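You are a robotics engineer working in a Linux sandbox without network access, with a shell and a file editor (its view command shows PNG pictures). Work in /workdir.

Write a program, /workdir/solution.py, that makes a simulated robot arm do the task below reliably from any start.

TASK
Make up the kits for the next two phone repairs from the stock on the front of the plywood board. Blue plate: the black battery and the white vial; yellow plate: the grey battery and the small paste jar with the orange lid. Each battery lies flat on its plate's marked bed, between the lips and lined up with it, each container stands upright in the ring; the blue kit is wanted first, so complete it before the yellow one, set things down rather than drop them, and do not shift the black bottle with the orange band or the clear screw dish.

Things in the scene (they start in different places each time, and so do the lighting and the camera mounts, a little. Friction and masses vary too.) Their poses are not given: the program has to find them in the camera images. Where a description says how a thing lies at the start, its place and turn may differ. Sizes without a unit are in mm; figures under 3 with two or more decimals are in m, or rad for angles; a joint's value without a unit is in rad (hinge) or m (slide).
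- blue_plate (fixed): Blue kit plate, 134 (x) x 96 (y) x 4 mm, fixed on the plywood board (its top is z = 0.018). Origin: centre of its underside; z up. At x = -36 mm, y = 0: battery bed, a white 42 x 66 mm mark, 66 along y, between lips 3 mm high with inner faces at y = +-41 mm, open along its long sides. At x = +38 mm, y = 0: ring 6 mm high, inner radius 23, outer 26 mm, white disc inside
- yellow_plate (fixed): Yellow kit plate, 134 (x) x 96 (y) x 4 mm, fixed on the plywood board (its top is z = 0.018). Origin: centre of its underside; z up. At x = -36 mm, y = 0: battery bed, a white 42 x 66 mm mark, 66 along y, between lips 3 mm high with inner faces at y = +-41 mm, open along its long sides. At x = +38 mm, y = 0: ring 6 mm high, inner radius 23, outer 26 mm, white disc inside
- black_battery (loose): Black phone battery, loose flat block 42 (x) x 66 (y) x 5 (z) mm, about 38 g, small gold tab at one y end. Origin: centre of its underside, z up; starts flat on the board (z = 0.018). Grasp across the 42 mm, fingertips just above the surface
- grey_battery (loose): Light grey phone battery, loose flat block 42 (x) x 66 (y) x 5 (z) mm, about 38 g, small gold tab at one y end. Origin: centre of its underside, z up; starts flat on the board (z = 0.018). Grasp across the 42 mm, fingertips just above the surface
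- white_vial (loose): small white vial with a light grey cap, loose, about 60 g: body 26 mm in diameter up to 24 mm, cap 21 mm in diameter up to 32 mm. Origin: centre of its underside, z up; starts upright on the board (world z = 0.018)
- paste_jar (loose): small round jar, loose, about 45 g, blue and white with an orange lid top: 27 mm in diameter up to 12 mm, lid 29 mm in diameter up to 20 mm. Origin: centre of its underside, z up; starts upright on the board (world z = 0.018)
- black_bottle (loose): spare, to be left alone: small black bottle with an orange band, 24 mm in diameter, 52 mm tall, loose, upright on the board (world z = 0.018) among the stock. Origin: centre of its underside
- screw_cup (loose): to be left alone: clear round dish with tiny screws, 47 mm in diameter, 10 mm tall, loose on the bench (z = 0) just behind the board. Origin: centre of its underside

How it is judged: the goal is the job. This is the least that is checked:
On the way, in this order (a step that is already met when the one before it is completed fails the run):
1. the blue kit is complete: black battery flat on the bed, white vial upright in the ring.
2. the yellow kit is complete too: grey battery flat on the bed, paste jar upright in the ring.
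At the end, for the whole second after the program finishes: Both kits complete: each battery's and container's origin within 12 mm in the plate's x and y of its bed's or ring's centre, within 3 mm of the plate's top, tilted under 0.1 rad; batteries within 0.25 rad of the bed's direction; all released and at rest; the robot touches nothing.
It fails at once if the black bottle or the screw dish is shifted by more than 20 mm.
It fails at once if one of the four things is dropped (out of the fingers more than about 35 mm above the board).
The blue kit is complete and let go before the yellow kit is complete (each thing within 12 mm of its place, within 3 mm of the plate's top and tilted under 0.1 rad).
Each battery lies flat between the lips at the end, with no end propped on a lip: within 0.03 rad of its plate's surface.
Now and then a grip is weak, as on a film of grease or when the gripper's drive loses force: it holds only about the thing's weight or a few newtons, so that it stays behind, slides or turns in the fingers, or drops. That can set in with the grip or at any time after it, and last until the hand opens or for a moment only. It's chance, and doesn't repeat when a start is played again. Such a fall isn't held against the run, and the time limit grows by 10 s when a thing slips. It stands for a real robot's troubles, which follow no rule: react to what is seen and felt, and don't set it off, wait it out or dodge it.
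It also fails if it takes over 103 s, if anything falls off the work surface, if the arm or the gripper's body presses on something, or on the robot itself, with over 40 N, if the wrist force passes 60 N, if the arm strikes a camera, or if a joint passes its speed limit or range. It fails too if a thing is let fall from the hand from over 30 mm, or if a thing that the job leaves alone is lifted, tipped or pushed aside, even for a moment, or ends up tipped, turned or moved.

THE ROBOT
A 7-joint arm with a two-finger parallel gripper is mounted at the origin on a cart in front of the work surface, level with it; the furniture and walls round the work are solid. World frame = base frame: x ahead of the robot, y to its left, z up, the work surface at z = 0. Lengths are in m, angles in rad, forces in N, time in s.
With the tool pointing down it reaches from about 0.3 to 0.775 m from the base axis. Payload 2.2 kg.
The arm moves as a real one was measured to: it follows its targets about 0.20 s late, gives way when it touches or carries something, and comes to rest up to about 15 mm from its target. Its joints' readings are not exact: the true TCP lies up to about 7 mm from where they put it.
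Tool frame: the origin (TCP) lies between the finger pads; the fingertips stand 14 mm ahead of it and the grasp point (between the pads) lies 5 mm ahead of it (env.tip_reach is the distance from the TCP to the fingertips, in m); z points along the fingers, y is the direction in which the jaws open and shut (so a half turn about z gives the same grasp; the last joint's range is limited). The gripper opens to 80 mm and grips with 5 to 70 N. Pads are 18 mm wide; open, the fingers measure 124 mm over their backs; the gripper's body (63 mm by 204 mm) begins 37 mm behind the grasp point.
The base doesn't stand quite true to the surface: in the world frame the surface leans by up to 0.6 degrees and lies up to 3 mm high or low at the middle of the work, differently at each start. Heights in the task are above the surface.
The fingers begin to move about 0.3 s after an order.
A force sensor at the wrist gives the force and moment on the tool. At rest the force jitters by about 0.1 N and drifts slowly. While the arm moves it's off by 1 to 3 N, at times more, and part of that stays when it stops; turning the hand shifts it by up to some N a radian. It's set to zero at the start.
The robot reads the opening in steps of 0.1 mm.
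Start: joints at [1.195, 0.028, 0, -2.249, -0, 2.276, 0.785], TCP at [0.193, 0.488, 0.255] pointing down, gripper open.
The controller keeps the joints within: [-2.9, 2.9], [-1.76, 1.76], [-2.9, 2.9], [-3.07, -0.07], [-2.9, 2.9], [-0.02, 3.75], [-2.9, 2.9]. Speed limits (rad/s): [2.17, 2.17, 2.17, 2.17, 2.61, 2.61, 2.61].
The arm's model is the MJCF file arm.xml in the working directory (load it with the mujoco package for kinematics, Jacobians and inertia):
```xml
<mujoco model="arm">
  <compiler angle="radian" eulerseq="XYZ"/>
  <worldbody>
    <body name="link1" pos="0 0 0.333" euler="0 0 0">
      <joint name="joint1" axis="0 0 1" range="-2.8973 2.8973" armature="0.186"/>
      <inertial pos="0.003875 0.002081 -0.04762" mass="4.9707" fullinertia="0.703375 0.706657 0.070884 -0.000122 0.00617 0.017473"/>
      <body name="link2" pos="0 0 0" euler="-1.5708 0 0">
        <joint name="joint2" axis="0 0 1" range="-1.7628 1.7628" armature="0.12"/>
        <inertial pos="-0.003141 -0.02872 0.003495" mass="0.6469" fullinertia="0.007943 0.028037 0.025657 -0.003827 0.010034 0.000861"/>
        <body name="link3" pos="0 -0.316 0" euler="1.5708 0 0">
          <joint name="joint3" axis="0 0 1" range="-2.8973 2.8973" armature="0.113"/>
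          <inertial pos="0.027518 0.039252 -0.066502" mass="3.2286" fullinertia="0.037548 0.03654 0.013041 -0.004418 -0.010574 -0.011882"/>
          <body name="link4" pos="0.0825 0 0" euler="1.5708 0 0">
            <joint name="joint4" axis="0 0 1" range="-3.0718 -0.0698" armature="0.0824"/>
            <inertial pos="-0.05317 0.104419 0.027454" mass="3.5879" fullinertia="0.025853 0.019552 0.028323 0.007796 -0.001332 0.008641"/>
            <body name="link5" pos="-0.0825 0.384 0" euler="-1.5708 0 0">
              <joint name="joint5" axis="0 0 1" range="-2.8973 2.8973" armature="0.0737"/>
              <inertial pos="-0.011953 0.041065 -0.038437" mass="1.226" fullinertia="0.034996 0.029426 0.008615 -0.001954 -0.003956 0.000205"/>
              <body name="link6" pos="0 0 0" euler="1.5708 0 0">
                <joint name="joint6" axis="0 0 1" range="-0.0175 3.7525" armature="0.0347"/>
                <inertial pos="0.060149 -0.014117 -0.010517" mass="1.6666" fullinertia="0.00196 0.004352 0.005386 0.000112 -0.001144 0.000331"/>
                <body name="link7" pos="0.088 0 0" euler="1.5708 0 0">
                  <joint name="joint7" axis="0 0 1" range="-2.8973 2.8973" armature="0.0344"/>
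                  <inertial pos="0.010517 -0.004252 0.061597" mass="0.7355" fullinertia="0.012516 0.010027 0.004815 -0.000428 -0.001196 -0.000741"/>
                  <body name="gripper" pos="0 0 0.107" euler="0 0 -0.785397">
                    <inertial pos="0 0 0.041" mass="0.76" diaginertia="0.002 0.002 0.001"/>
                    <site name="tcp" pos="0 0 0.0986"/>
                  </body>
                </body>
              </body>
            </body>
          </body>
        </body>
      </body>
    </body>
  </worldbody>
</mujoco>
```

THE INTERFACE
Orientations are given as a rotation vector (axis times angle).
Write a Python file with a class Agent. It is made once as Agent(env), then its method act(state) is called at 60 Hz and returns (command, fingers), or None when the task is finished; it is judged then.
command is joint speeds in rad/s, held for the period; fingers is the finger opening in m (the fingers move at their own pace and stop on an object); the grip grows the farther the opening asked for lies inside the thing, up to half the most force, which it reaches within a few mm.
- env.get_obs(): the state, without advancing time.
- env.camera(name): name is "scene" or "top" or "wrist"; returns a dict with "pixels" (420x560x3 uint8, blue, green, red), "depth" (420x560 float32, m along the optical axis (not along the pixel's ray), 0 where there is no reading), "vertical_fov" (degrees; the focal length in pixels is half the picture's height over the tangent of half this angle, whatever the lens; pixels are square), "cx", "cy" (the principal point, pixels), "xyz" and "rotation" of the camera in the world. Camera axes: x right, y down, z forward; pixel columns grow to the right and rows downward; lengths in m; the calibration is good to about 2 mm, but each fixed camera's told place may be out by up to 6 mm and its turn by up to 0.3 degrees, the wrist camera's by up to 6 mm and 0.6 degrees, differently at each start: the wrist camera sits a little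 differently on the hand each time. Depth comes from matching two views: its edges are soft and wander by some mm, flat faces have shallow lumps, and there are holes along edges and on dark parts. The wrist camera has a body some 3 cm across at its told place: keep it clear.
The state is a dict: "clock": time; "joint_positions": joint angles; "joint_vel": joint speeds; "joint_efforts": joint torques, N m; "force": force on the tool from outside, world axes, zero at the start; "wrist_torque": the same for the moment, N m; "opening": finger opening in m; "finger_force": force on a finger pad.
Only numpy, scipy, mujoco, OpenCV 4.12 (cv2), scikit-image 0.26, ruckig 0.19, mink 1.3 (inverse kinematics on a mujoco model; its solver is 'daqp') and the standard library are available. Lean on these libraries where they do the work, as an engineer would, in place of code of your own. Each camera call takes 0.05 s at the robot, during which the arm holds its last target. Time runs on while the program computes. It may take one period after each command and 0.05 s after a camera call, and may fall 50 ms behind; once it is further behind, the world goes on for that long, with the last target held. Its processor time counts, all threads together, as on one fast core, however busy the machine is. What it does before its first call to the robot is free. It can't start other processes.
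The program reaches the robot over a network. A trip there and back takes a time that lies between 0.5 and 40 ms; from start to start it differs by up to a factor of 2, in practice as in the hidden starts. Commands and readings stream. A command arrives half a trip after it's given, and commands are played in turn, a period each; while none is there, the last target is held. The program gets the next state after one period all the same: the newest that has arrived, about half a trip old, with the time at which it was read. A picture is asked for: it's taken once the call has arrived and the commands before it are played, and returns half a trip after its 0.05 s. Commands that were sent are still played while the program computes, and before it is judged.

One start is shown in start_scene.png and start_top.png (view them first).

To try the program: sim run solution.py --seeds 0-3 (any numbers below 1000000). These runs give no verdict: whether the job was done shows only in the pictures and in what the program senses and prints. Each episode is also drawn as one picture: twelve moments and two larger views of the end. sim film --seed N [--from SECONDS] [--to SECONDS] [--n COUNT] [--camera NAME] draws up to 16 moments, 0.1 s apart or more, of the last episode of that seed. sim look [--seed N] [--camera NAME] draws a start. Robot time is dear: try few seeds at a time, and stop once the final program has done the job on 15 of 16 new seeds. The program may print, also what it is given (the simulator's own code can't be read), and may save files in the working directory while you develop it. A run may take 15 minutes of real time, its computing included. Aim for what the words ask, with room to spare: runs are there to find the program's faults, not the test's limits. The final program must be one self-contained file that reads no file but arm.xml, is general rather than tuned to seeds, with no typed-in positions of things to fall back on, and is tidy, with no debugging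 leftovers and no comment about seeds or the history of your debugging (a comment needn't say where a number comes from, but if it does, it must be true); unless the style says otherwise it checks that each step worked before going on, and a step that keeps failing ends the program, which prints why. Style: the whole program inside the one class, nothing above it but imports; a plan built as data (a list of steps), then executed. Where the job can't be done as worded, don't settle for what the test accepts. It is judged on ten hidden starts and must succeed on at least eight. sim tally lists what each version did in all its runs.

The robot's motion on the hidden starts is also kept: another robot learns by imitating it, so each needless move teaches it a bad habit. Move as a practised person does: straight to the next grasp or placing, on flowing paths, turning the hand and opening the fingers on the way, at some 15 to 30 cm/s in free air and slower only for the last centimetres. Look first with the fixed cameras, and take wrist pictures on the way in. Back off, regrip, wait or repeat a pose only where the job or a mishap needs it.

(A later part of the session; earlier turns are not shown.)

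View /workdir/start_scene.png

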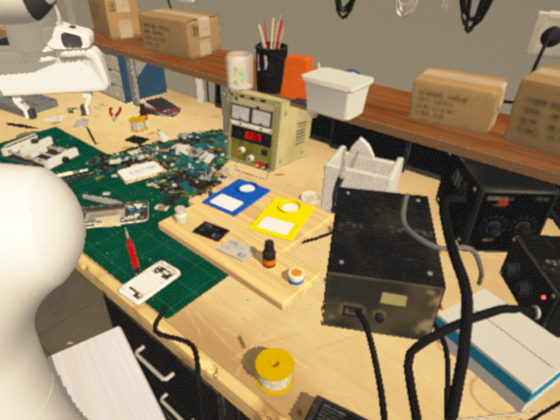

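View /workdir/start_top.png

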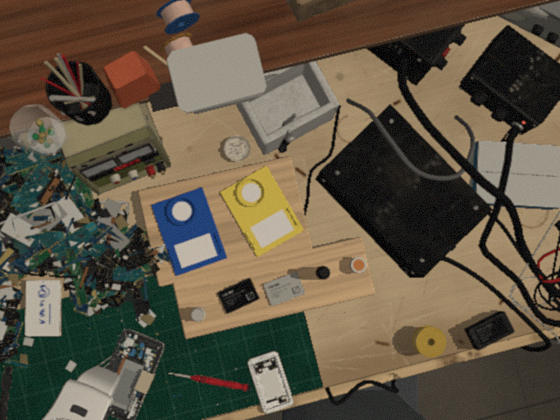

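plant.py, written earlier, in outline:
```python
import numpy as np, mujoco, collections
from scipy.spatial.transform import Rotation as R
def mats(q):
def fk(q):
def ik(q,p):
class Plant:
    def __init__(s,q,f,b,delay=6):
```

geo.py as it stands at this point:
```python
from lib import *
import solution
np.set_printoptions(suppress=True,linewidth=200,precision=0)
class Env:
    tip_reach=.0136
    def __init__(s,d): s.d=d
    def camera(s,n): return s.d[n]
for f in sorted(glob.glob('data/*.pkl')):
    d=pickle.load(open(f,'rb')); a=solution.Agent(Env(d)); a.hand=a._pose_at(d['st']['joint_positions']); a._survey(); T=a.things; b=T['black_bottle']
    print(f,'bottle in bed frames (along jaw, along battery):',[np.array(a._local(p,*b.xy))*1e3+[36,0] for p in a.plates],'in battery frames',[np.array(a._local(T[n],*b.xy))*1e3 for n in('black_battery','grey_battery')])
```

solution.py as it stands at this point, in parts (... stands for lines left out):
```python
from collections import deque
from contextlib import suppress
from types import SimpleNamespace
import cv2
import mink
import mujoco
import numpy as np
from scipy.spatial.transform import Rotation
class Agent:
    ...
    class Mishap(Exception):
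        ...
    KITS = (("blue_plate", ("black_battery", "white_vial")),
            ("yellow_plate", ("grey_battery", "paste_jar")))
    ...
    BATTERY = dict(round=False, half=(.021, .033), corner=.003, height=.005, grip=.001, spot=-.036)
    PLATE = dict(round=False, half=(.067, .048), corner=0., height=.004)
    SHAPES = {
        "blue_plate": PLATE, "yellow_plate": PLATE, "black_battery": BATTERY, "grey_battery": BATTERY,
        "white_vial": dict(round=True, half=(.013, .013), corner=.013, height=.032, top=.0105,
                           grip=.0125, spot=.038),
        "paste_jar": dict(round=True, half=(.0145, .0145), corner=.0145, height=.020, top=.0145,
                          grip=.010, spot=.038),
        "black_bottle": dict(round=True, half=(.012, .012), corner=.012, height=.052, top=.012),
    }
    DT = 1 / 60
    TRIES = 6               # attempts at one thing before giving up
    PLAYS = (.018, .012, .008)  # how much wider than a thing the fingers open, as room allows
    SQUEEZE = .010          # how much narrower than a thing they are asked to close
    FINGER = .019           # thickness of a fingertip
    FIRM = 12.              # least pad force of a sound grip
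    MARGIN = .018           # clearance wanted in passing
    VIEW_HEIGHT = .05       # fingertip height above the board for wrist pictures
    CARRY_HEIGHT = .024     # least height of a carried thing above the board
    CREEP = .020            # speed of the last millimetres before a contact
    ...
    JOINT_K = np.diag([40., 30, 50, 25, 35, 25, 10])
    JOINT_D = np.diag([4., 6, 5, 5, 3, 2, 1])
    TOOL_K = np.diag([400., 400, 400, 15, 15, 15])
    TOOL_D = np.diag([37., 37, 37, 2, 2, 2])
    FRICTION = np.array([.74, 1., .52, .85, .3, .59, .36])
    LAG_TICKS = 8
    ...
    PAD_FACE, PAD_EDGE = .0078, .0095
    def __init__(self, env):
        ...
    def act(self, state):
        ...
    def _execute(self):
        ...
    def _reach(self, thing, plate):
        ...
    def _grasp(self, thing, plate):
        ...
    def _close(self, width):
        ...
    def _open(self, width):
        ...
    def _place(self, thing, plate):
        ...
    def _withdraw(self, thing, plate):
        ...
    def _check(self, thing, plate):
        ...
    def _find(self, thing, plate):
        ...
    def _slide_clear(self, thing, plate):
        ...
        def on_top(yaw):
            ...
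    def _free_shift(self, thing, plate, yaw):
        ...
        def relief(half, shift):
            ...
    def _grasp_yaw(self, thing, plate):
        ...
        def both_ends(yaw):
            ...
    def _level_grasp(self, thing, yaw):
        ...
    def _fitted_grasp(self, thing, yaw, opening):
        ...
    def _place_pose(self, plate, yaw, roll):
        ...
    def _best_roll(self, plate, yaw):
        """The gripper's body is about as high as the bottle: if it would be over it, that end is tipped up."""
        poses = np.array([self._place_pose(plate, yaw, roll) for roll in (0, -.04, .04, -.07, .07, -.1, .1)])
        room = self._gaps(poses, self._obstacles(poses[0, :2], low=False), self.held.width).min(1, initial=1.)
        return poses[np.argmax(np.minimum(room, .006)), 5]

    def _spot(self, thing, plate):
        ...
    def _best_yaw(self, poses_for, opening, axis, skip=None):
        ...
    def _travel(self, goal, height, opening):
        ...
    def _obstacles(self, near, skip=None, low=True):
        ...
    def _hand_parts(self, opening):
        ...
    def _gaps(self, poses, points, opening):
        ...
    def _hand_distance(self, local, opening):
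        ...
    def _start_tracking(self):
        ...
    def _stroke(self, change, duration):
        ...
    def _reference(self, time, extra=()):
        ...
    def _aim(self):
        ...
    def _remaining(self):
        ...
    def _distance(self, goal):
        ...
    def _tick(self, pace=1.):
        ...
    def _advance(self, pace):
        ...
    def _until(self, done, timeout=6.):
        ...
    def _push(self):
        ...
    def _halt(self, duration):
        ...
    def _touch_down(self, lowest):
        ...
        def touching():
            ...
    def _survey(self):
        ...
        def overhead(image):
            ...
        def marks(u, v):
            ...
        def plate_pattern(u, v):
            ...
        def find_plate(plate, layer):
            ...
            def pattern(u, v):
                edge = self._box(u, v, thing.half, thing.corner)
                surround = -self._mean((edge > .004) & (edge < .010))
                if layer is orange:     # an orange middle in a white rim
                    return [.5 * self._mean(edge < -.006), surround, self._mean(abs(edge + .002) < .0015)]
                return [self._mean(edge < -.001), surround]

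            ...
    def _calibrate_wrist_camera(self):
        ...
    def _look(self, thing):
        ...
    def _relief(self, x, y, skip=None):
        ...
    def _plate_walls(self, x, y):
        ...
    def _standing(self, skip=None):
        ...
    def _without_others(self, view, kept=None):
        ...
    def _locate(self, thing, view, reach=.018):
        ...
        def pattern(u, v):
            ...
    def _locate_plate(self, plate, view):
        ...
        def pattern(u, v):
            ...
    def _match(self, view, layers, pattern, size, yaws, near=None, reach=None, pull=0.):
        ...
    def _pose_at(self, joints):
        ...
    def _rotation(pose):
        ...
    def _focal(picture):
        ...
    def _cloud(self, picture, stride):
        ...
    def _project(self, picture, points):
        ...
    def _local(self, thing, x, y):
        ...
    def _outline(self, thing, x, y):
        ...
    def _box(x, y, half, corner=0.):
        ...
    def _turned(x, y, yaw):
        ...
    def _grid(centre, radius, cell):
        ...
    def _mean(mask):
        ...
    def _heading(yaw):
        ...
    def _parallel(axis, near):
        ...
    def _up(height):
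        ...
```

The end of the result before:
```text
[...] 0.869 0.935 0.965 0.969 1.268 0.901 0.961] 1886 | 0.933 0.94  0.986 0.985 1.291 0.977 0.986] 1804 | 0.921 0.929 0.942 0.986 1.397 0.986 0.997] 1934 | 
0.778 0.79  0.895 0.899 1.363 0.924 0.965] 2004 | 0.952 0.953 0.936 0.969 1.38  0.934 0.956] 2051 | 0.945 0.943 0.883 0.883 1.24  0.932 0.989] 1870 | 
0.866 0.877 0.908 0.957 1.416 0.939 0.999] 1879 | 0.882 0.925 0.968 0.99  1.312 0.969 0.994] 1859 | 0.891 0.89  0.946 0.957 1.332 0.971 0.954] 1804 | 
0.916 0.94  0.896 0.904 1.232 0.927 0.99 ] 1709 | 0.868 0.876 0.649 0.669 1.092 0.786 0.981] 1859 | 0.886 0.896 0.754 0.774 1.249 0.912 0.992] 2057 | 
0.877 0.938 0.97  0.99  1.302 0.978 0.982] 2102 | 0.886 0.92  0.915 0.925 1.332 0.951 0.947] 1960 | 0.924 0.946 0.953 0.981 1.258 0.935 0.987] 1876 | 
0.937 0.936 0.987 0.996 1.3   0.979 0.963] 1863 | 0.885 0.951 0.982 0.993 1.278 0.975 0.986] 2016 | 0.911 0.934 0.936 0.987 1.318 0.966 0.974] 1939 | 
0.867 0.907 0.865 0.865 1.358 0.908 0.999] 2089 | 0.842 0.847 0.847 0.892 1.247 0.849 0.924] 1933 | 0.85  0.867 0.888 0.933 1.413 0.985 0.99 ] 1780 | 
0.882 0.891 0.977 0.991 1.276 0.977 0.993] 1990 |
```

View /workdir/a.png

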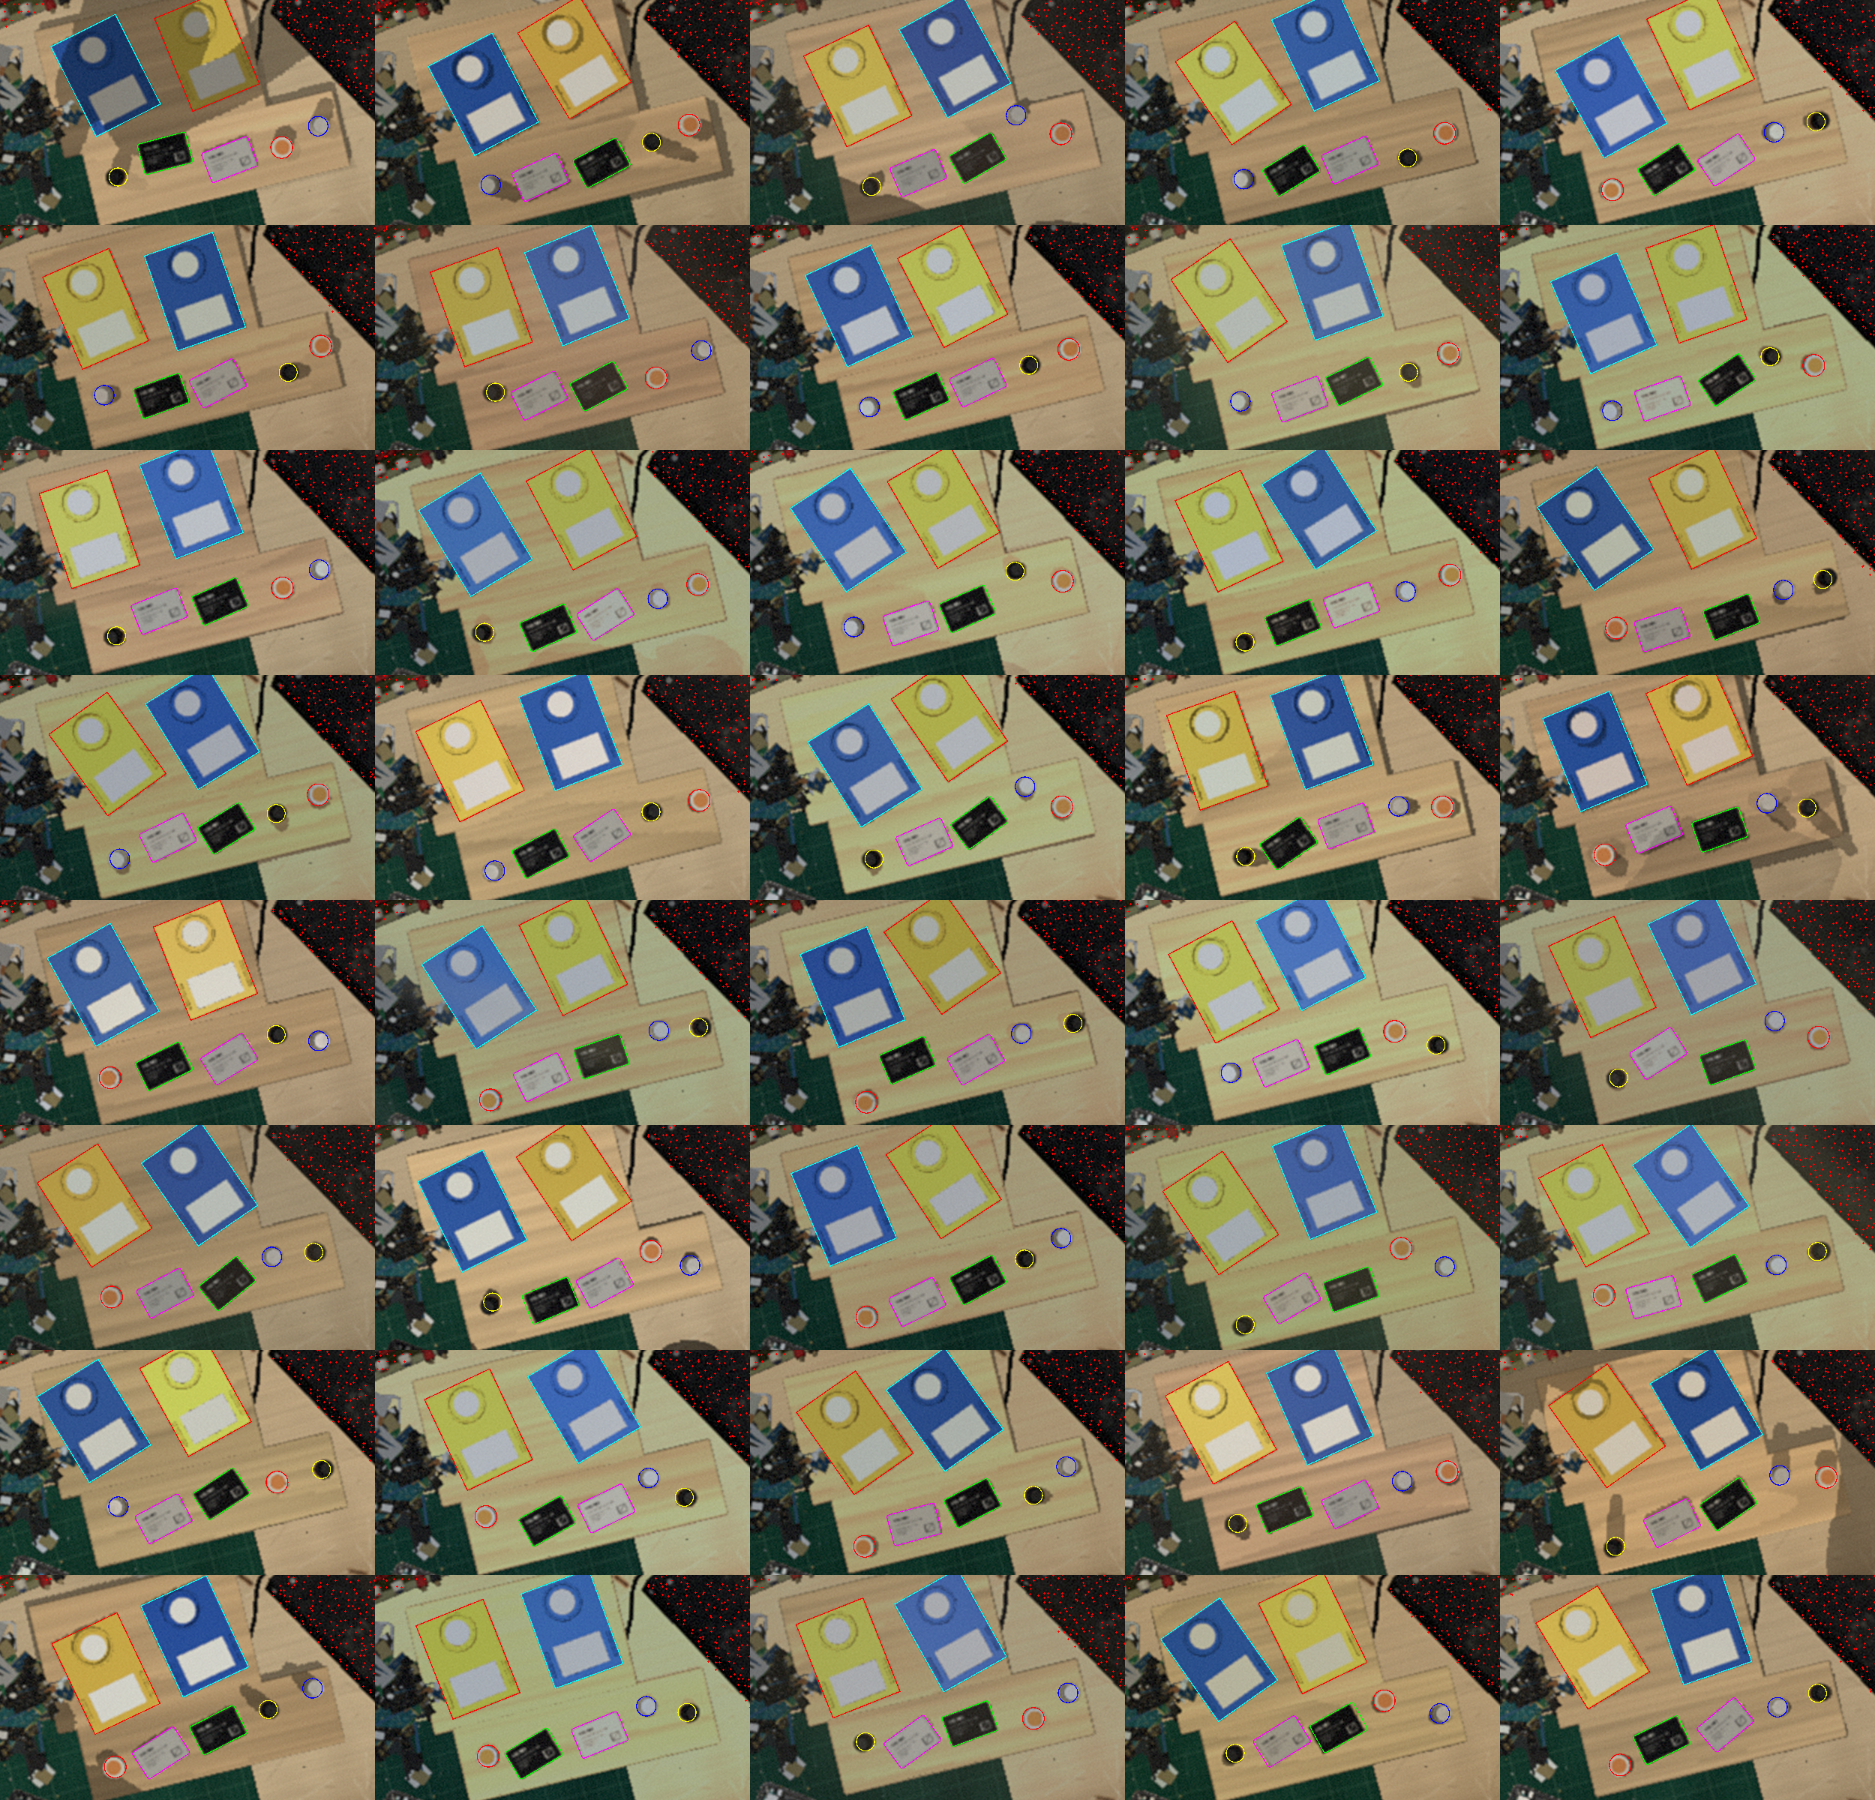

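```bash
cd /workdir; python - <<'E'
s=open('solution.py').read()
a="""                    return [.5 * self._mean(edge < -.006), surround, self._mean(abs(edge + .002) < .0015)]
"""
assert a in s
s=s.replace(a,"""                    centre, rim = self._mean(edge < -.006), self._mean(abs(edge + .002) < .0015)
                    return [.55 * centre, surround, .7 * rim - .5 * centre]
""")
open('solution.py','w').write(s)
E
cat > dry.py <<'E'
from plant import *
import solution,pickle,glob,io,contextlib
from multiprocessing import Pool
class Env:
    tip_reach=.0136
    def __init__(s,d): s.d=d
    def camera(s,n): return s.d[n]
class A(solution.Agent):
    def _look(s,t): s.pictured=s.time; s.pause=5
    def _locate(s,*a,**k): s.registered=True
    def _locate_plate(s,*a,**k): pass
    def _match(s,view,layers,pattern,size,yaws,near=None,reach=None,pull=0.):
        r=super()._match(view,layers,pattern,size,yaws,near,reach,pull)
        if reach==.28:
            L=[l*(np.hypot(view.x-r[0][0],view.y-r[0][1])>size-.005) if i!=1 else l for i,l in enumerate(layers)]
            s.marg.append(r[2]-super()._match(view,L,pattern,size,yaws,near,reach)[2]); s.far=max(s.far,np.linalg.norm(r[0]-near))
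        return r
def run(f):
    d=pickle.load(open(f,'rb')); a=A(Env(d)); a.pause=0; a.marg=[]; a.far=0; q=d['st']['joint_positions']
    pl=Plant(q,np.array([.82,1.15,.55,1,.4,.66,.39]),np.array([0,.45,-.2,-.26,0.2,0,.05]),6); T=q.copy(); t=0; op=.08; fb=collections.deque([.08]*18); ff=0; F=np.zeros(3)
    mn=dict(furn=(1,0),bottle=(1,0),cont=(1,0)); out=io.StringIO(); yaws=[]; j7=0
    with contextlib.redirect_stdout(out):
      while t<60:
        r=a.act(dict(clock=t,joint_positions=pl.q.copy(),force=F,opening=op,finger_force=ff))
        if r is None: break
        for i in range(a.pause): pl.step(T); t+=1/60
        a.pause=0; T=T+r[0]/60; pl.step(T); t+=1/60; fb.append(r[1]); c=fb.popleft(); op+=np.clip(c-op,-.0016,.0016); ff=0; F=np.zeros(3); pl.b=np.array([0,.45,-.2,-.26,0.2,0,.05])
        for th in list(a.things.values())[2:6]:
            if (a.held and a.held.thing is th or np.linalg.norm(th.xy-a.hand[:2])<.02 and a.hand[2]<a.board+th.base+th.height) and op<=2*th.half[0]: op=2*th.half[0]; ff=35
        if a.held and a.creep and a.hand[2]<a.board+.004+max(a.held.below,abs(a.hand[5])*.04): F=np.array([0,0,8.])
        if int(t*60)%3==0:
            an=np.arange(16)*np.pi/8; ring=lambda b:np.c_[b.xy[0]+b.half[0]*np.cos(an),b.xy[1]+b.half[0]*np.sin(an),an*0+b.height+b.base+a.board]
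            C=[ring(th) for th in a._standing() if th.round and th.height<.05 and np.linalg.norm(th.xy-a.hand[:2])>.012]
            for k,P in (('furn',a.furniture+[0,0,a.board]),('bottle',ring(a.things['black_bottle'])),('cont',np.vstack(C+[[[9,9,0]]]))):
                mn[k]=min(mn[k],(float(a._gaps(a.hand[None],P,op).min()),round(t,1)))
            yaws.append(a.hand[3]); j7=max(j7,abs(pl.q[6]))
    return '%s t %.1f %s turn %.1f j7 %.1f %s far %.2f %s'%(f[5:12],t,{k:(round(v[0]*1e3),v[1]) for k,v in mn.items()},np.abs(np.diff(yaws)).sum(),j7,np.round(a.marg,2),a.far,[l for l in out.getvalue().splitlines() if 'set down' not in l and 'Both' not in l])
if __name__=='__main__':
  with Pool(4) as p:
    for r in p.map(run,sorted(glob.glob('data/*.pkl'))): print(r)
E
OMP_NUM_THREADS=1 OPENBLAS_NUM_THREADS=1 python dry.py
```

```text
c381610 t 19.7 {'furn': (20, 18.4), 'bottle': (4, 4.6), 'cont': (14, 11.0)} turn 4.4 j7 2.0 [0.48 0.76 0.96 0.68 0.49] far 0.23 []
c387832 t 18.5 {'furn': (11, 15.9), 'bottle': (5, 13.4), 'cont': (13, 5.7)} turn 2.9 j7 1.4 [0.58 0.77 0.92 0.77 0.54] far 0.22 []
c390327 t 19.6 {'furn': (22, 19.6), 'bottle': (6, 13.7), 'cont': (15, 5.0)} turn 3.2 j7 1.4 [0.52 0.78 0.85 0.54 0.46] far 0.22 []
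c390575 t 20.1 {'furn': (19, 16.8), 'bottle': (16, 16.3), 'cont': (14, 3.1)} turn 3.7 j7 1.7 [0.55 0.76 0.82 0.69 0.6 ] far 0.24 []
c390732 t 19.0 {'furn': (17, 18.9), 'bottle': (15, 6.5), 'cont': (16, 5.6)} turn 3.1 j7 1.4 [0.51 0.65 0.81 0.78 0.62] far 0.23 []
c394471 t 19.7 {'furn': (11, 16.2), 'bottle': (11, 15.9), 'cont': (15, 9.8)} turn 2.3 j7 1.6 [0.69 0.74 0.82 0.78 0.67] far 0.24 []
c397392 t 20.3 {'furn': (8, 7.0), 'bottle': (4, 14.6), 'cont': (17, 10.6)} turn 2.5 j7 1.3 [0.41 0.72 0.74 0.39 0.5 ] far 0.24 []
c397521 t 18.6 {'furn': (15, 14.8), 'bottle': (4, 13.5), 'cont': (13, 10.0)} turn 3.4 j7 1.8 [0.57 0.72 0.79 0.77 0.53] far 0.23 []
c399891 t 20.5 {'furn': (18, 16.8), 'bottle': (14, 16.5), 'cont': (16, 6.1)} turn 3.8 j7 1.8 [0.41 0.64 0.87 0.52 0.57] far 0.24 []
c400255 t 19.3 {'furn': (6, 16.4), 'bottle': (9, 16.1), 'cont': (14, 5.8)} turn 2.9 j7 1.3 [0.46 0.55 0.82 0.67 0.66] far 0.24 []
c400807 t 19.6 {'furn': (15, 6.9), 'bottle': (2, 13.7), 'cont': (18, 10.2)} turn 3.7 j7 1.8 [0.63 0.81 0.79 0.49 0.61] far 0.25 []
c402602 t 19.3 {'furn': (16, 16.1), 'bottle': (14, 4.3), 'cont': (14, 10.7)} turn 4.0 j7 1.9 [0.53 0.63 0.9  0.7  0.59] far 0.24 []
c403407 t 19.5 {'furn': (12, 16.6), 'bottle': (5, 13.9), 'cont': (13, 10.2)} turn 3.4 j7 1.7 [0.5  0.75 0.93 0.82 0.44] far 0.24 []
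c403644 t 19.5 {'furn': (15, 15.8), 'bottle': (7, 13.3), 'cont': (15, 9.8)} turn 2.3 j7 1.7 [0.53 0.51 0.75 0.65 0.57] far 0.25 []
c403835 t 20.3 {'furn': (21, 20.2), 'bottle': (12, 7.5), 'cont': (9, 13.5)} turn 4.6 j7 1.8 [0.6  0.73 0.95 0.79 0.6 ] far 0.25 []
c404570 t 20.1 {'furn': (14, 16.2), 'bottle': (4, 4.9), 'cont': (16, 10.4)} turn 2.8 j7 1.9 [0.55 0.66 0.86 0.73 0.47] far 0.23 []
c405260 t 20.5 {'furn': (12, 17.1), 'bottle': (15, 16.5), 'cont': (13, 5.9)} turn 3.3 j7 1.8 [0.53 0.68 0.83 0.8  0.49] far 0.25 []
c406858 t 19.2 {'furn': (15, 7.1), 'bottle': (12, 5.4), 'cont': (15, 6.4)} turn 2.6 j7 1.2 [0.47 0.63 0.86 0.74 0.51] far 0.22 []
c407228 t 19.4 {'furn': (23, 16.3), 'bottle': (4, 13.1), 'cont': (16, 9.6)} turn 3.8 j7 1.8 [0.62 0.71 0.89 0.7  0.6 ] far 0.25 []
c411221 t 19.8 {'furn': (11, 10.4), 'bottle': (11, 7.6), 'cont': (18, 11.0)} turn 2.6 j7 1.4 [0.59 0.73 0.89 0.59 0.63] far 0.24 []
c411253 t 20.2 {'furn': (12, 7.7), 'bottle': (7, 14.9), 'cont': (14, 11.5)} turn 3.7 j7 1.6 [0.61 0.7  0.96 0.8  0.67] far 0.24 []
c412131 t 20.0 {'furn': (17, 7.9), 'bottle': (11, 7.6), 'cont': (15, 6.6)} turn 3.2 j7 1.4 [0.4  0.69 0.92 0.71 0.6 ] far 0.25 []
c415573 t 19.2 {'furn': (23, 9.7), 'bottle': (26, 6.6), 'cont': (16, 5.7)} turn 2.8 j7 1.4 [0.53 0.72 0.95 0.75 0.53] far 0.25 []
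c416792 t 19.2 {'furn': (18, 19.0), 'bottle': (13, 15.8), 'cont': (15, 6.1)} turn 3.0 j7 1.4 [0.51 0.67 0.84 0.78 0.48] far 0.25 []
c417632 t 19.6 {'furn': (20, 8.5), 'bottle': (6, 13.4), 'cont': (15, 4.9)} turn 2.8 j7 1.8 [0.52 0.7  0.98 0.66 0.63] far 0.24 []
c418110 t 18.2 {'furn': (23, 8.4), 'bottle': (13, 6.7), 'cont': (15, 5.0)} turn 3.1 j7 1.7 [0.56 0.75 0.91 0.72 0.57] far 0.24 []
c418293 t 19.7 {'furn': (20, 10.5), 'bottle': (5, 4.9), 'cont': (13, 7.0)} turn 3.2 j7 1.6 [0.6  0.71 0.91 0.78 0.63] far 0.24 []
c418378 t 21.0 {'furn': (19, 20.9), 'bottle': (6, 15.6), 'cont': (15, 11.9)} turn 3.9 j7 1.7 [0.51 0.69 0.84 0.78 0.56] far 0.23 []
c420289 t 19.6 {'furn': (13, 7.5), 'bottle': (15, 13.9), 'cont': (16, 6.5)} turn 3.2 j7 1.8 [0.45 0.49 0.73 0.59 0.47] far 0.25 []
c421413 t 18.3 {'furn': (22, 8.3), 'bottle': (14, 6.6), 'cont': (13, 12.0)} turn 2.8 j7 1.8 [0.43 0.56 0.85 0.56 0.47] far 0.25 []
c427137 t 19.4 {'furn': (19, 18.0), 'bottle': (16, 16.2), 'cont': (14, 10.7)} turn 3.9 j7 1.9 [0.53 0.74 0.9  0.76 0.53] far 0.25 []
c428565 t 19.0 {'furn': (9, 7.3), 'bottle': (9, 6.6), 'cont': (15, 14.6)} turn 4.4 j7 1.8 [0.52 0.72 0.89 0.8  0.44] far 0.23 []
c429094 t 18.3 {'furn': (17, 6.7), 'bottle': (12, 5.3), 'cont': (16, 10.1)} turn 2.9 j7 1.6 [0.49 0.75 0.87 0.87 0.56] far 0.23 []
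c429390 t 19.4 {'furn': (16, 16.0), 'bottle': (4, 13.2), 'cont': (15, 9.6)} turn 3.0 j7 1.9 [0.47 0.75 0.88 0.59 0.46] far 0.25 []
c431274 t 19.4 {'furn': (11, 16.2), 'bottle': (22, 11.3), 'cont': (14, 4.8)} turn 2.3 j7 1.7 [0.53 0.75 0.85 0.81 0.49] far 0.24 []
c431564 t 18.3 {'furn': (15, 7.2), 'bottle': (5, 4.8), 'cont': (14, 12.5)} turn 2.3 j7 1.4 [0.65 0.74 0.9  0.58 0.65] far 0.22 []
c433517 t 18.5 {'furn': (18, 6.1), 'bottle': (12, 6.3), 'cont': (8, 3.1)} turn 4.5 j7 1.7 [0.51 0.67 0.92 0.64 0.6 ] far 0.24 []
c436848 t 19.8 {'furn': (14, 7.3), 'bottle': (4, 14.0), 'cont': (17, 10.0)} turn 2.1 j7 1.4 [0.48 0.64 0.82 0.64 0.49] far 0.24 []
s0_7658 t 19.6 {'furn': (18, 18.3), 'bottle': (11, 5.4), 'cont': (15, 11.6)} turn 3.1 j7 1.6 [0.43 0.67 0.98 0.82 0.48] far 0.25 []
s1_7677 t 18.4 {'furn': (20, 17.8), 'bottle': (13, 6.2), 'cont': (17, 3.1)} turn 3.7 j7 1.9 [0.47 0.73 0.87 0.74 0.48] far 0.24 []
```

```bash
cd /workdir; python - <<'E'
s=open('solution.py').read()
a="""        room = self._gaps(poses, self._obstacles(poses[0, :2], low=False), self.held.width).min(1, initial=1.)
"""
assert a in s
s=s.replace(a,"""        tall = self._obstacles(poses[0, :2], low=False)
        tall = np.vstack([tall + [dx, dy, 0] for dx in (-.003, .003) for dy in (-.003, .003)])
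        room = self._gaps(poses, tall, self.held.width).min(1, initial=1.)
""")
open('solution.py','w').write(s)
E
OMP_NUM_THREADS=1 OPENBLAS_NUM_THREADS=1 python dry.py | grep -o "'bottle': ([0-9]*, [0-9.]*)" | cut -d'(' -f2 | sort -n | head -14 | tr '\n' ' '; awk 'length>120{print FNR": "length}' solution.py; sed -n 1,470p solution.py
```

```text
2, 13.7) 4, 13.1) 4, 13.5) 4, 14.0) 4, 14.6) 4, 4.9) 5, 13.4) 5, 13.9) 5, 4.9) 6, 13.4) 6, 13.7) 6, 15.6) 6, 4.8) 7, 13.2) from collections import deque
from contextlib import suppress
from types import SimpleNamespace

import cv2
import mink
import mujoco
import numpy as np
from scipy.spatial.transform import Rotation


class Agent:
    """Makes up two repair kits.

    The top camera gives the layout and the obstacles; wrist depth pictures taken on the way
    refine each grasp and placing. A hand pose is (x, y, z, yaw, pitch, roll) of the point
    between the fingertips, and the hand's path is a sum of overlapping minimum-jerk strokes.
    """

    class Mishap(Exception):
        """A step did not work."""

    KITS = (("blue_plate", ("black_battery", "white_vial")),
            ("yellow_plate", ("grey_battery", "paste_jar")))
    # half: half sizes; corner: corner radius; top: radius of a container's top face;
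    # grip: fingertip height above the underside; spot: its place along the plate's x
    BATTERY = dict(round=False, half=(.021, .033), corner=.003, height=.005, grip=.001, spot=-.036)
    PLATE = dict(round=False, half=(.067, .048), corner=0., height=.004)
    SHAPES = {
        "blue_plate": PLATE, "yellow_plate": PLATE, "black_battery": BATTERY, "grey_battery": BATTERY,
        "white_vial": dict(round=True, half=(.013, .013), corner=.013, height=.032, top=.0105,
                           grip=.0125, spot=.038),
        "paste_jar": dict(round=True, half=(.0145, .0145), corner=.0145, height=.020, top=.0145,
                          grip=.010, spot=.038),
        "black_bottle": dict(round=True, half=(.012, .012), corner=.012, height=.052, top=.012),
    }

    DT = 1 / 60
    TRIES = 6               # attempts at one thing before giving up
    PLAYS = (.018, .012, .008)  # how much wider than a thing the fingers open, as room allows
    SQUEEZE = .010          # how much narrower than a thing they are asked to close
    FINGER = .019           # thickness of a fingertip
    FIRM = 12.              # least pad force of a sound grip
    MARGIN = .018           # clearance wanted in passing
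    VIEW_HEIGHT = .05       # fingertip height above the board for wrist pictures
    CARRY_HEIGHT = .024     # least height of a carried thing above the board
    CREEP = .020            # speed of the last millimetres before a contact

    # The arm's servo (joint plus Cartesian impedance) and dry friction, fitted to logged moves.
    JOINT_K = np.diag([40., 30, 50, 25, 35, 25, 10])
    JOINT_D = np.diag([4., 6, 5, 5, 3, 2, 1])
    TOOL_K = np.diag([400., 400, 400, 15, 15, 15])
    TOOL_D = np.diag([37., 37, 37, 2, 2, 2])
    FRICTION = np.array([.74, 1., .52, .85, .3, .59, .36])
    LAG_TICKS = 8
    # The pads' front face (tool x) and lower edge (tool z) as a truly placed wrist camera sees them.
    PAD_FACE, PAD_EDGE = .0078, .0095

    def __init__(self, env):
        self.env = env
        cv2.setNumThreads(1)
        self.model = mujoco.MjModel.from_xml_path("arm.xml")
        self.data = mujoco.MjData(self.model)
        self.config = mink.Configuration(self.model)
        self.hand_task = mink.FrameTask("tcp", "site", position_cost=1., orientation_cost=1.)
        self.elbow_task = mink.PostureTask(self.model, cost=[0, 0, .3, 0, 0, 0, 0])
        self.elbow_task.set_target(np.zeros(7))
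        self.limits = [mink.ConfigurationLimit(self.model, min_distance_from_limits=.08)]

        self.things = {name: SimpleNamespace(name=name, xy=None, yaw=0., base=0., slope=np.zeros(2),
                                             unchecked=False, **shape)
                       for name, shape in self.SHAPES.items()}
        self.plates = [self.things[plate] for plate, _ in self.KITS]
        # Each thing's placing is checked as the hand leaves for the next one.
        self.plan, check = [], []
        for plate, names in self.KITS:
            for name in names:
                job = self.things[name], self.things[plate]
                self.plan += [(self._reach, *job), *check, (self._grasp, *job), (self._place, *job)]
                check = [(self._check, *job)]
        self.plan += [(self._withdraw, *job), *check]
        self.recovery = [self._find, self._slide_clear, self._slide_clear]

        self.held = None
        self.fingers = .08
        self.registered = False
        self.strokes, self.time, self.creep, self.sinking = [], 0., 0., 0.
        self.pictured = 0.
        self.forces, self.pad_forces = deque(maxlen=30), deque(maxlen=10)
        self.program = self._execute()

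    def act(self, state):
        self.state = state
        self.hand = self._pose_at(state["joint_positions"])
        self.forces.append(state["force"])
        self.pad_forces.append(state["finger_force"])
        return next(self.program, None)

    # ------------------------------------------------------------------ the plan's execution

    def _execute(self):
        self._start_tracking()
        try:
            self._calibrate_wrist_camera()
            self._survey()
        except self.Mishap as why:
            print(f"Stopped: {why}")
            return
        todo = deque(self.plan)
        failures = dict.fromkeys(self.things, 0)
        while todo:
            action, thing, plate = todo.popleft()
            if action == self._check and not thing.unchecked:
                continue
            try:
                yield from action(thing, plate) or ()
            except self.Mishap as why:
                print(f"{self.state['clock']:.1f} s, {thing.name}: {why}")
                yield from self._halt(.2)
                failures[thing.name] += 1
                if action == self._find or failures[thing.name] >= self.TRIES:
                    print(f"Stopped after {failures[thing.name]} failures with the {thing.name}: {why}")
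                    return
                resume = self._place if self.held else self._reach
                todo = deque(self.plan[[step[0] == resume and step[1] is thing for step in self.plan].index(True):])
                if not self.held:
                    todo = deque((step, thing, plate) for step in self.recovery) + todo
        while self.strokes:
            yield self._tick()
        print("Both kits are complete.")

    def _reach(self, thing, plate):
        """Chooses the grasp and lays the path to it."""
        width = 2 * thing.half[0]
        level = self._level_grasp(thing, self._grasp_yaw(thing, plate))
        neighbours = self._obstacles(level[:2], thing)
        self.jaw = next((width + play for play in self.PLAYS
                         if self._gaps(level[None], neighbours, width + play).min() > .005),
                        width + self.PLAYS[-1])
        self.grasp, _ = self._fitted_grasp(thing, level[3], self.jaw)
        above = self._up(.005)
        self._travel(self.grasp + above, self.VIEW_HEIGHT * (1 if self.registered else 2), self.jaw)
        self.strokes.append((self.time + self._remaining() - .25, .6, -above))

    def _grasp(self, thing, plate):
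        """Corrects the path by wrist pictures on the way in, and grips."""
        goal, width, self.fingers = self.grasp, 2 * thing.half[0], self.jaw
        yield from self._until(lambda: self._distance(goal) < .045
                               and (goal - self.hand)[:2] @ self._heading(goal[3]) > -.018)
        while self.time > self.pictured:
            self._locate(thing, self._look(thing))
            yaw = goal[3] if thing.round else self._parallel(thing.yaw + np.pi / 2, goal[3])
            goal, _ = self._fitted_grasp(thing, yaw, self.jaw)
            self._stroke(goal - self._aim(), .4)
            if self.hand[2] - self.board > 1.8 * self.VIEW_HEIGHT:
                yield from self._until(lambda: self.hand[2] - self.board < 1.2 * self.VIEW_HEIGHT)
        yield from self._until(lambda: self.hand[2] - goal[2] < .003 and self._distance(goal) < .004, timeout=3.)

        yield from self._close(width)
        if self.state["finger_force"] < self.FIRM:
            print(f"{self.state['clock']:.1f} s, {thing.name}: the grip is weak, gripping again")
            yield from self._open(width)
            yield from self._close(width)
        along, _, below = ([*thing.xy, self.board + thing.base] - self.hand[:3]) @ self._rotation(self.hand)
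        self.held = SimpleNamespace(thing=thing, along=along, below=below, width=self.state["opening"], slack=False)

    def _close(self, width):
        self.fingers = width - self.SQUEEZE
        yield from self._until(lambda: self.state["opening"] < width + .003, timeout=1.5)
        yield from self._until(lambda: self.state["finger_force"] > 2 * self.FIRM, timeout=.25)
        if abs(self.state["opening"] - width) > .003:
            raise self.Mishap(f"the fingers closed to {self.state['opening'] * 1e3:.0f} mm")

    def _open(self, width):
        self.fingers = width + self.PLAYS[-1]
        if not (yield from self._until(lambda: self.state["opening"] > width + .002, timeout=2.)):
            raise self.Mishap("the fingers did not open")

    def _place(self, thing, plate):
        """Carries the held thing to its place, lowers it until it touches and lets go."""
        yaw = self._best_yaw(lambda yaw: [self._place_pose(plate, yaw, 0.)], self.held.width,
                             None if thing.round else plate.yaw + np.pi / 2)
        roll = 0. if thing.round else self._best_roll(plate, yaw)
        goal = self._place_pose(plate, yaw, roll)
        above = self._up(.007)
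        self._travel(goal + above, self.CARRY_HEIGHT + self.held.below, self.held.width)
        yield from self._until(lambda: self._distance(goal) < .045)
        self._locate_plate(plate, self._look(plate))
        goal = self._place_pose(plate, yaw if thing.round else self._parallel(plate.yaw + np.pi / 2, yaw), roll)
        if self.held.slack:
            above = self._up(.018)      # it may have slid down in the fingers
        self._stroke(goal + above - self._aim(), .4)
        yield from self._touch_down(goal[2] - .009)
        if self.hand[2] > goal[2] + .025:
            raise self.Mishap("it met something well above its place")

        thing.xy = self.hand[:2] + self.held.along * self._heading(self.hand[3])
        thing.yaw, thing.base = self.hand[3] - np.pi / 2, plate.height
        self.held, thing.unchecked = None, True
        yield from self._open(2 * thing.half[0])

    def _withdraw(self, thing, plate):
        self._stroke(self._up(self.board + 1.2 * self.VIEW_HEIGHT - self._aim()[2]), .6)

    def _check(self, thing, plate):
        """Looks at the thing just let go as the hand rises from it."""
        start, thing.unchecked = self.hand, False
        yield from self._until(lambda: self.hand[2] > start[2] + .016 or self._distance(start) > .004)
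        view = self._look(thing)
        self._locate_plate(plate, view)
        self._locate(thing, view)
        x, y = self._local(plate, *thing.xy)
        turn = 0. if thing.round else self._parallel(thing.yaw - plate.yaw, 0.)
        tilt = np.linalg.norm(thing.slope)
        report = (f"{(x - thing.spot) * 1e3:+.1f}, {y * 1e3:+.1f} mm off its place, "
                  f"turned {turn:+.2f} rad, tilted {tilt:.3f} rad")
        if (max(abs(x - thing.spot), abs(y)) > .008 or abs(turn) > .15
                or abs(thing.base - plate.height) > .0025 or tilt > (.12 if thing.round else .03)):
            raise self.Mishap(f"it lies {report}")
        print(f"{self.state['clock']:.1f} s, {thing.name} set down: {report}")

    def _find(self, thing, plate):
        """Opens the hand, rises and looks for a thing that is not where it was meant to be."""
        yield from self._open(2 * thing.half[0])
        thing.unchecked = False
        for height, reach in ((.09, .07), (.17, .115)):
            self._travel(np.array([*thing.xy, self.board + height, self._aim()[3], 0., 0.]), height, self.fingers)
            yield from self._until(lambda: not self.strokes)
            with suppress(self.Mishap):
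                return self._locate(thing, self._look(thing), reach)
        raise self.Mishap(f"it is not to be seen {'upright' if thing.round else 'flat'} on the board near where it was")

    def _slide_clear(self, thing, plate):
        """If a fallen battery lies where it cannot be gripped, slides it away under the shut fingertips."""
        yaw = self._grasp_yaw(thing, plate)
        if thing.round or self._fitted_grasp(thing, yaw, 2 * thing.half[0] + self.PLAYS[-1])[1]:
            return
        shift = self._free_shift(thing, plate, yaw)
        if shift is None:
            return
        print(f"{self.state['clock']:.1f} s, {thing.name}: sliding it clear")
        self.fingers = 0.
        slide = np.array([*shift, 0, 0, 0, 0])

        def on_top(yaw):
            return self._level_grasp(thing, yaw) + self._up(thing.height)

        start = on_top(self._best_yaw(lambda yaw: [on_top(yaw), on_top(yaw) + slide], 0., None, thing))
        self._travel(start + self._up(.008), .05, 0.)
        yield from self._touch_down(start[2] - .008)
        trim = self.trim
        self._stroke(self._up(-.005), .4)
        self.strokes.append((self.time + .3, 1., slide))
        yield from self._until(lambda: not self.strokes)
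        thing.xy, self.trim = thing.xy + shift, trim
        self._stroke(self._up(.025), .5)
        yield from self._until(lambda: self._remaining() < .2)
        yield from self._find(thing, plate)

    # ------------------------------------------------------------------ grasps and paths

    def _free_shift(self, thing, plate, yaw):
        """A short, unobstructed slide, on to the bed or back towards the stock, that frees a battery's sides."""
        def relief(half, shift):
            x, y = self._turned(*np.meshgrid(*[np.linspace(-h, h, 17) for h in half]), -thing.yaw)
            return self._relief(x + thing.xy[0] + shift[0], y + thing.xy[1] + shift[1], thing)

        body, fingers = np.array(thing.half), (thing.half[0] + self.FINGER + .005, .012)
        resting = max(thing.base, relief(body - .003, (0, 0)).max()) + .001
        tall = self._obstacles(thing.xy, thing, low=False)
        shifts = [length * self._heading(angle) for length in (.02, .03, .045, .06)
                  for angle in np.arange(12) * np.pi / 6]
        shifts.sort(key=lambda shift: np.linalg.norm(shift) + .7 * np.linalg.norm(thing.xy + shift - thing.home))
        if thing.base > .003 and self._outline(plate, *thing.xy) < 0:
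            shifts.insert(0, self._spot(thing, plate) - thing.xy)
        for shift in shifts:
            ground = relief(body, shift).min()
            grasp = np.array([*(thing.xy + shift), self.board + ground, yaw, 0., 0.])
            if (relief(fingers, shift).max() <= ground
                    and self._gaps(grasp[None], tall, 2 * thing.half[0]).min(initial=1.) > .005
                    and all(relief(body - .001, shift * part).max() <= resting
                            and relief(body + .008, shift * part).max() < .018 for part in (.35, .7, 1.))):
                return shift
        return None

    def _grasp_yaw(self, thing, plate):
        opening = 2 * thing.half[0] + self.PLAYS[0]
        if thing.round:
            return self._best_yaw(lambda yaw: [self._level_grasp(thing, yaw)], opening, None, thing)

        def both_ends(yaw):
            onward = self._parallel(plate.yaw + np.pi / 2, yaw)
            return [self._level_grasp(thing, yaw), [*self._spot(thing, plate), self.board + .02, onward, 0., 0.]]

        return self._best_yaw(both_ends, opening, thing.yaw + np.pi / 2, thing)

    def _level_grasp(self, thing, yaw):
        return np.array([*thing.xy, self.board + thing.base + thing.grip, yaw, 0., 0.])

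    def _fitted_grasp(self, thing, yaw, opening):
        """The grasp adapted to a thing that lies aslant or by an edge, and whether it is likely to hold."""
        pose = self._level_grasp(thing, yaw)
        if np.linalg.norm(thing.slope) > (.1 if thing.round else .02):
            pose[4] = -np.arctan(thing.slope @ self._heading(yaw))
            pose[:2] -= thing.grip * thing.slope
        if thing.round:
            return pose, True

        # Of these shifts and rolls, take the one in which the fingertips get lowest down the battery's sides.
        shifts, rolls = np.reshape(np.meshgrid(np.arange(-3, 4) * .006, np.arange(-8, 9) * .03), (2, -1))
        poses = pose + np.outer(shifts, [*self._rotation(pose)[:, 0], 0, 0, 0]) + np.outer(rolls, np.eye(6)[5])
        sweep = np.linspace(thing.half[0], opening / 2 + self.FINGER + .001, 9)
        soles = np.array([(x, side * y, 0) for x in (-.01, 0, .01) for side in (-1, 1) for y in sweep])
        x, y, z = np.moveaxis(poses[:, None, :3] + soles @ self._rotation(poses).transpose(0, 2, 1), -1, 0)
        lifts = np.maximum(0, (self.board + self._relief(x, y, thing) + .0005 - z).max(1))
        underside = self.board + thing.base + np.stack([x - thing.xy[0], y - thing.xy[1]], -1) @ thing.slope
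        up_the_side = (z + lifts[:, None] - underside)[:, ::len(sweep)].max(1)
        poses[:, 2] += lifts
        room = self._gaps(poses, self._obstacles(pose[:2], thing, low=False), opening).min(1, initial=1.)
        best = np.argmin(np.maximum(up_the_side, .002) + .02 * abs(shifts) + .01 * abs(rolls)
                         + .2 * np.maximum(0, .01 - room))
        aslant = abs(thing.slope @ self._heading(thing.yaw)) > .07 or abs(pose[4]) > .15
        return poses[best], up_the_side[best] < .0022 and room[best] > .003 and not aslant

    def _place_pose(self, plate, yaw, roll):
        xy = self._spot(self.held.thing, plate) - self.held.along * self._heading(yaw)
        lower_tip = abs(roll) * (self.held.width / 2 + self.FINGER)
        return np.array([*xy, self.board + plate.height + max(self.held.below, lower_tip), yaw, 0., roll])

    def _best_roll(self, plate, yaw):
        """The gripper's body is about as high as the bottle: if it would be over it, that end is tipped up."""
        poses = np.array([self._place_pose(plate, yaw, roll) for roll in (0, -.04, .04, -.07, .07, -.1, .1)])
        tall = self._obstacles(poses[0, :2], low=False)
        tall = np.vstack([tall + [dx, dy, 0] for dx in (-.003, .003) for dy in (-.003, .003)])
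        room = self._gaps(poses, tall, self.held.width).min(1, initial=1.)
        return poses[np.argmax(np.minimum(room, .006)), 5]

    def _spot(self, thing, plate):
        return plate.xy + thing.spot * self._heading(plate.yaw)

    def _best_yaw(self, poses_for, opening, axis, skip=None):
        """The yaw (along the axis, if given) that leaves room round the hand for the least turning."""
        now = self._aim()[3]
        if axis is None:
            yaws = now + np.arange(-16, 17) * .12
        else:
            yaws = self._parallel(axis, now) + np.pi * np.arange(-1, 2)
        poses = np.array([poses_for(yaw) for yaw in yaws])
        last_joint = np.arctan2(poses[..., 1], poses[..., 0]) + np.pi / 4 - poses[..., 3]
        points = self._obstacles(poses[:, :, :2].reshape(-1, 2), skip, low=False)
        room = self._gaps(poses.reshape(-1, 6), points, opening).min(1, initial=1.).reshape(len(yaws), -1).min(1)
        cost = (abs(yaws - now) + 2 * np.maximum(0, 1.4 - room / self.MARGIN) ** 2 + 10 * (room < .004)
                + 100 * (abs(last_joint).max(1) > 2.65))
        return yaws[np.argmin(cost)]

    def _travel(self, goal, height, opening):
        """Lays a low, rounded arch to the goal, at least this high, that keeps clear of everything."""
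        start = self._aim()
        across = (goal - start) * [1, 1, 0, 1, 1, 1]
        span = max(.35 + np.linalg.norm(across[:2]) / .21, .35 + abs(across[3:]).max())
        points = self._obstacles(np.linspace(start[:2], goal[:2], 5))
        openings = np.repeat([opening if self.held else self.fingers, opening], 18)[:, None]
        at_ends = self._gaps(np.array([self._reference(self.time), goal]), points, openings[[0, -1]]).min(0)
        needed = np.minimum(self.MARGIN, .75 * at_ends)
        # How much of the rise comes before the crossing, and how long before its end the descent begins.
        corners = ((.3 if self.held else .1, .55), (.4, .4), (.65, .2))
        options = sorted((extra + .025 * rank, extra, corner) for rank, corner in enumerate(corners)
                         for extra in (0, .01, .02, .03, .045, .06, .08, .11, .15))
        best = None
        for _, extra, (wait, early) in options:
            cruise = self.board + height + extra
            rise, fall = cruise - start[2], goal[2] - cruise
            rise_time = max(.45 + abs(rise) / .22, span if rise < 0 else 0.)
            fall_time = .55 + abs(fall) / .15
            leave = self.time + (wait * rise_time if rise > .01 else 0.)
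            lower = max(leave + span - early, self.time + .6 * rise_time)
            strokes = [(self.time, rise_time, self._up(rise)), (leave, span, across),
                       (lower, fall_time, self._up(fall))]
            path = self._reference(np.linspace(self.time, leave + span + .1, len(openings)), strokes)
            lack = (needed - self._gaps(path, points, openings)).max()
            if best is None or lack < best[0] - .001:
                best = lack, strokes
            if best[0] <= .001:
                break
        self.strokes += best[1]

    def _obstacles(self, near, skip=None, low=True):
        """Points on the tops of the furniture and of the things, near the given places."""
        points = [self.furniture + [0, 0, self.board]]
        for thing in self._standing(skip):
            if not low and thing.height < .01:
                continue
            count = 13 if thing in self.plates else 7
            x, y = np.reshape(np.meshgrid(*[np.linspace(-1, 1, count)] * 2), (2, -1))
            rim = np.maximum(abs(x), abs(y)) == 1
            scale = np.hypot(x[rim], y[rim]) if thing.round else 1.
            local = np.c_[x[rim] / scale * thing.half[0], y[rim] / scale * thing.half[1],
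                          np.full(rim.sum(), thing.base + thing.height)]
            if thing in self.plates:
                ring = np.linspace(0, 2 * np.pi, 16, endpoint=False)
                lip = np.linspace(-.054, -.018, 4)
                local = np.r_[local, np.c_[.038 + .025 * np.cos(ring), .025 * np.sin(ring), np.full(16, .010)],
                              np.c_[np.r_[lip, lip], np.repeat([-.042, .042], 4), np.full(8, .007)]]
            points.append(Rotation.from_euler("z", thing.yaw).apply(local) + [*thing.xy, self.board])
        points = np.vstack(points)
        return points[np.linalg.norm(points[:, None, :2] - near, axis=2).min(1) < .15]

    def _hand_parts(self, opening):
        """Rounded boxes: centre x, y; half x, y; corner radius; reach past the fingertips."""
        parts = [(0, side * (opening + self.FINGER) / 2, .010, self.FINGER / 2, 0, 0) for side in (-1, 1)]
        parts += [(0, side * (opening / 2 + .014), .012, .012, 0, -.018) for side in (-1, 1)]
        parts += [(0, 0, .0315, .102, .008, -.045),         # body
                  (.060, .011, .036, .022, .010, -.072),    # camera and its bracket
                  (0, 0, .055, .055, .055, -.110)]          # wrist
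        if self.held:
            thing = self.held.thing
            parts.append((self.held.along, 0, thing.half[1], thing.half[0], thing.corner, self.held.below))
        return parts

    def _gaps(self, poses, points, opening):
        """Distance from the hand, with what it holds, to each point for each pose."""
        local = (points[None] - poses[:, None, :3]) @ self._rotation(poses)
        return self._hand_distance(local.astype(np.float32), np.float32(opening))

    def _hand_distance(self, local, opening):
        x, y, z = np.moveaxis(local, -1, 0)
        gaps = [np.hypot(np.maximum(self._box(x - cx, y - cy, (hx, hy), corner), 0), np.maximum(z - reach, 0))
                for cx, cy, hx, hy, corner, reach in self._hand_parts(opening)]
        return np.min(gaps, axis=0)

    # ------------------------------------------------------------------ motion

    def _start_tracking(self):
        joints = self.state["joint_positions"].copy()
        self.origin = self.hand.copy()
        self.config.update(joints)
        self.target = joints
        self.history = deque([joints] * self.LAG_TICKS, maxlen=self.LAG_TICKS)
        self.trim, self.lead, self.backlog = np.zeros((3, 7))
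        self.clock = self.state["clock"]

    def _stroke(self, change, duration):
        self.strokes.append((self.time, duration, change))

    def _reference(self, time, extra=()):
        pose = self.origin + np.zeros((*np.shape(time), 1))
        for start, duration, change in [*self.strokes, *extra]:
            u = np.clip((time - start) / duration, 0, 1)
            pose = pose + np.multiply.outer(u ** 3 * (10 - 15 * u + 6 * u * u), change)
        return pose

    def _aim(self):
        return self._reference(np.inf)

    def _remaining(self):
        return max([start + duration - self.time for start, duration, _ in self.strokes], default=0.)

    def _distance(self, goal):
        return np.linalg.norm(self.hand[:2] - goal[:2])

    def _tick(self, pace=1.):
        """The next command. The path goes on while a picture is taken, and the target catches up after it."""
        missed = round((self.state["clock"] - self.clock) / self.DT) - 1
        self.clock = self.state["clock"]
        for _ in range(min(missed, 6)):
            self.backlog += self._advance(pace)
        self.backlog += (step := self._advance(pace))
        command = np.clip((step + .35 * (self.backlog - step)) / self.DT, -2., 2.)
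        self.backlog -= command * self.DT
        return command, self.fingers
```

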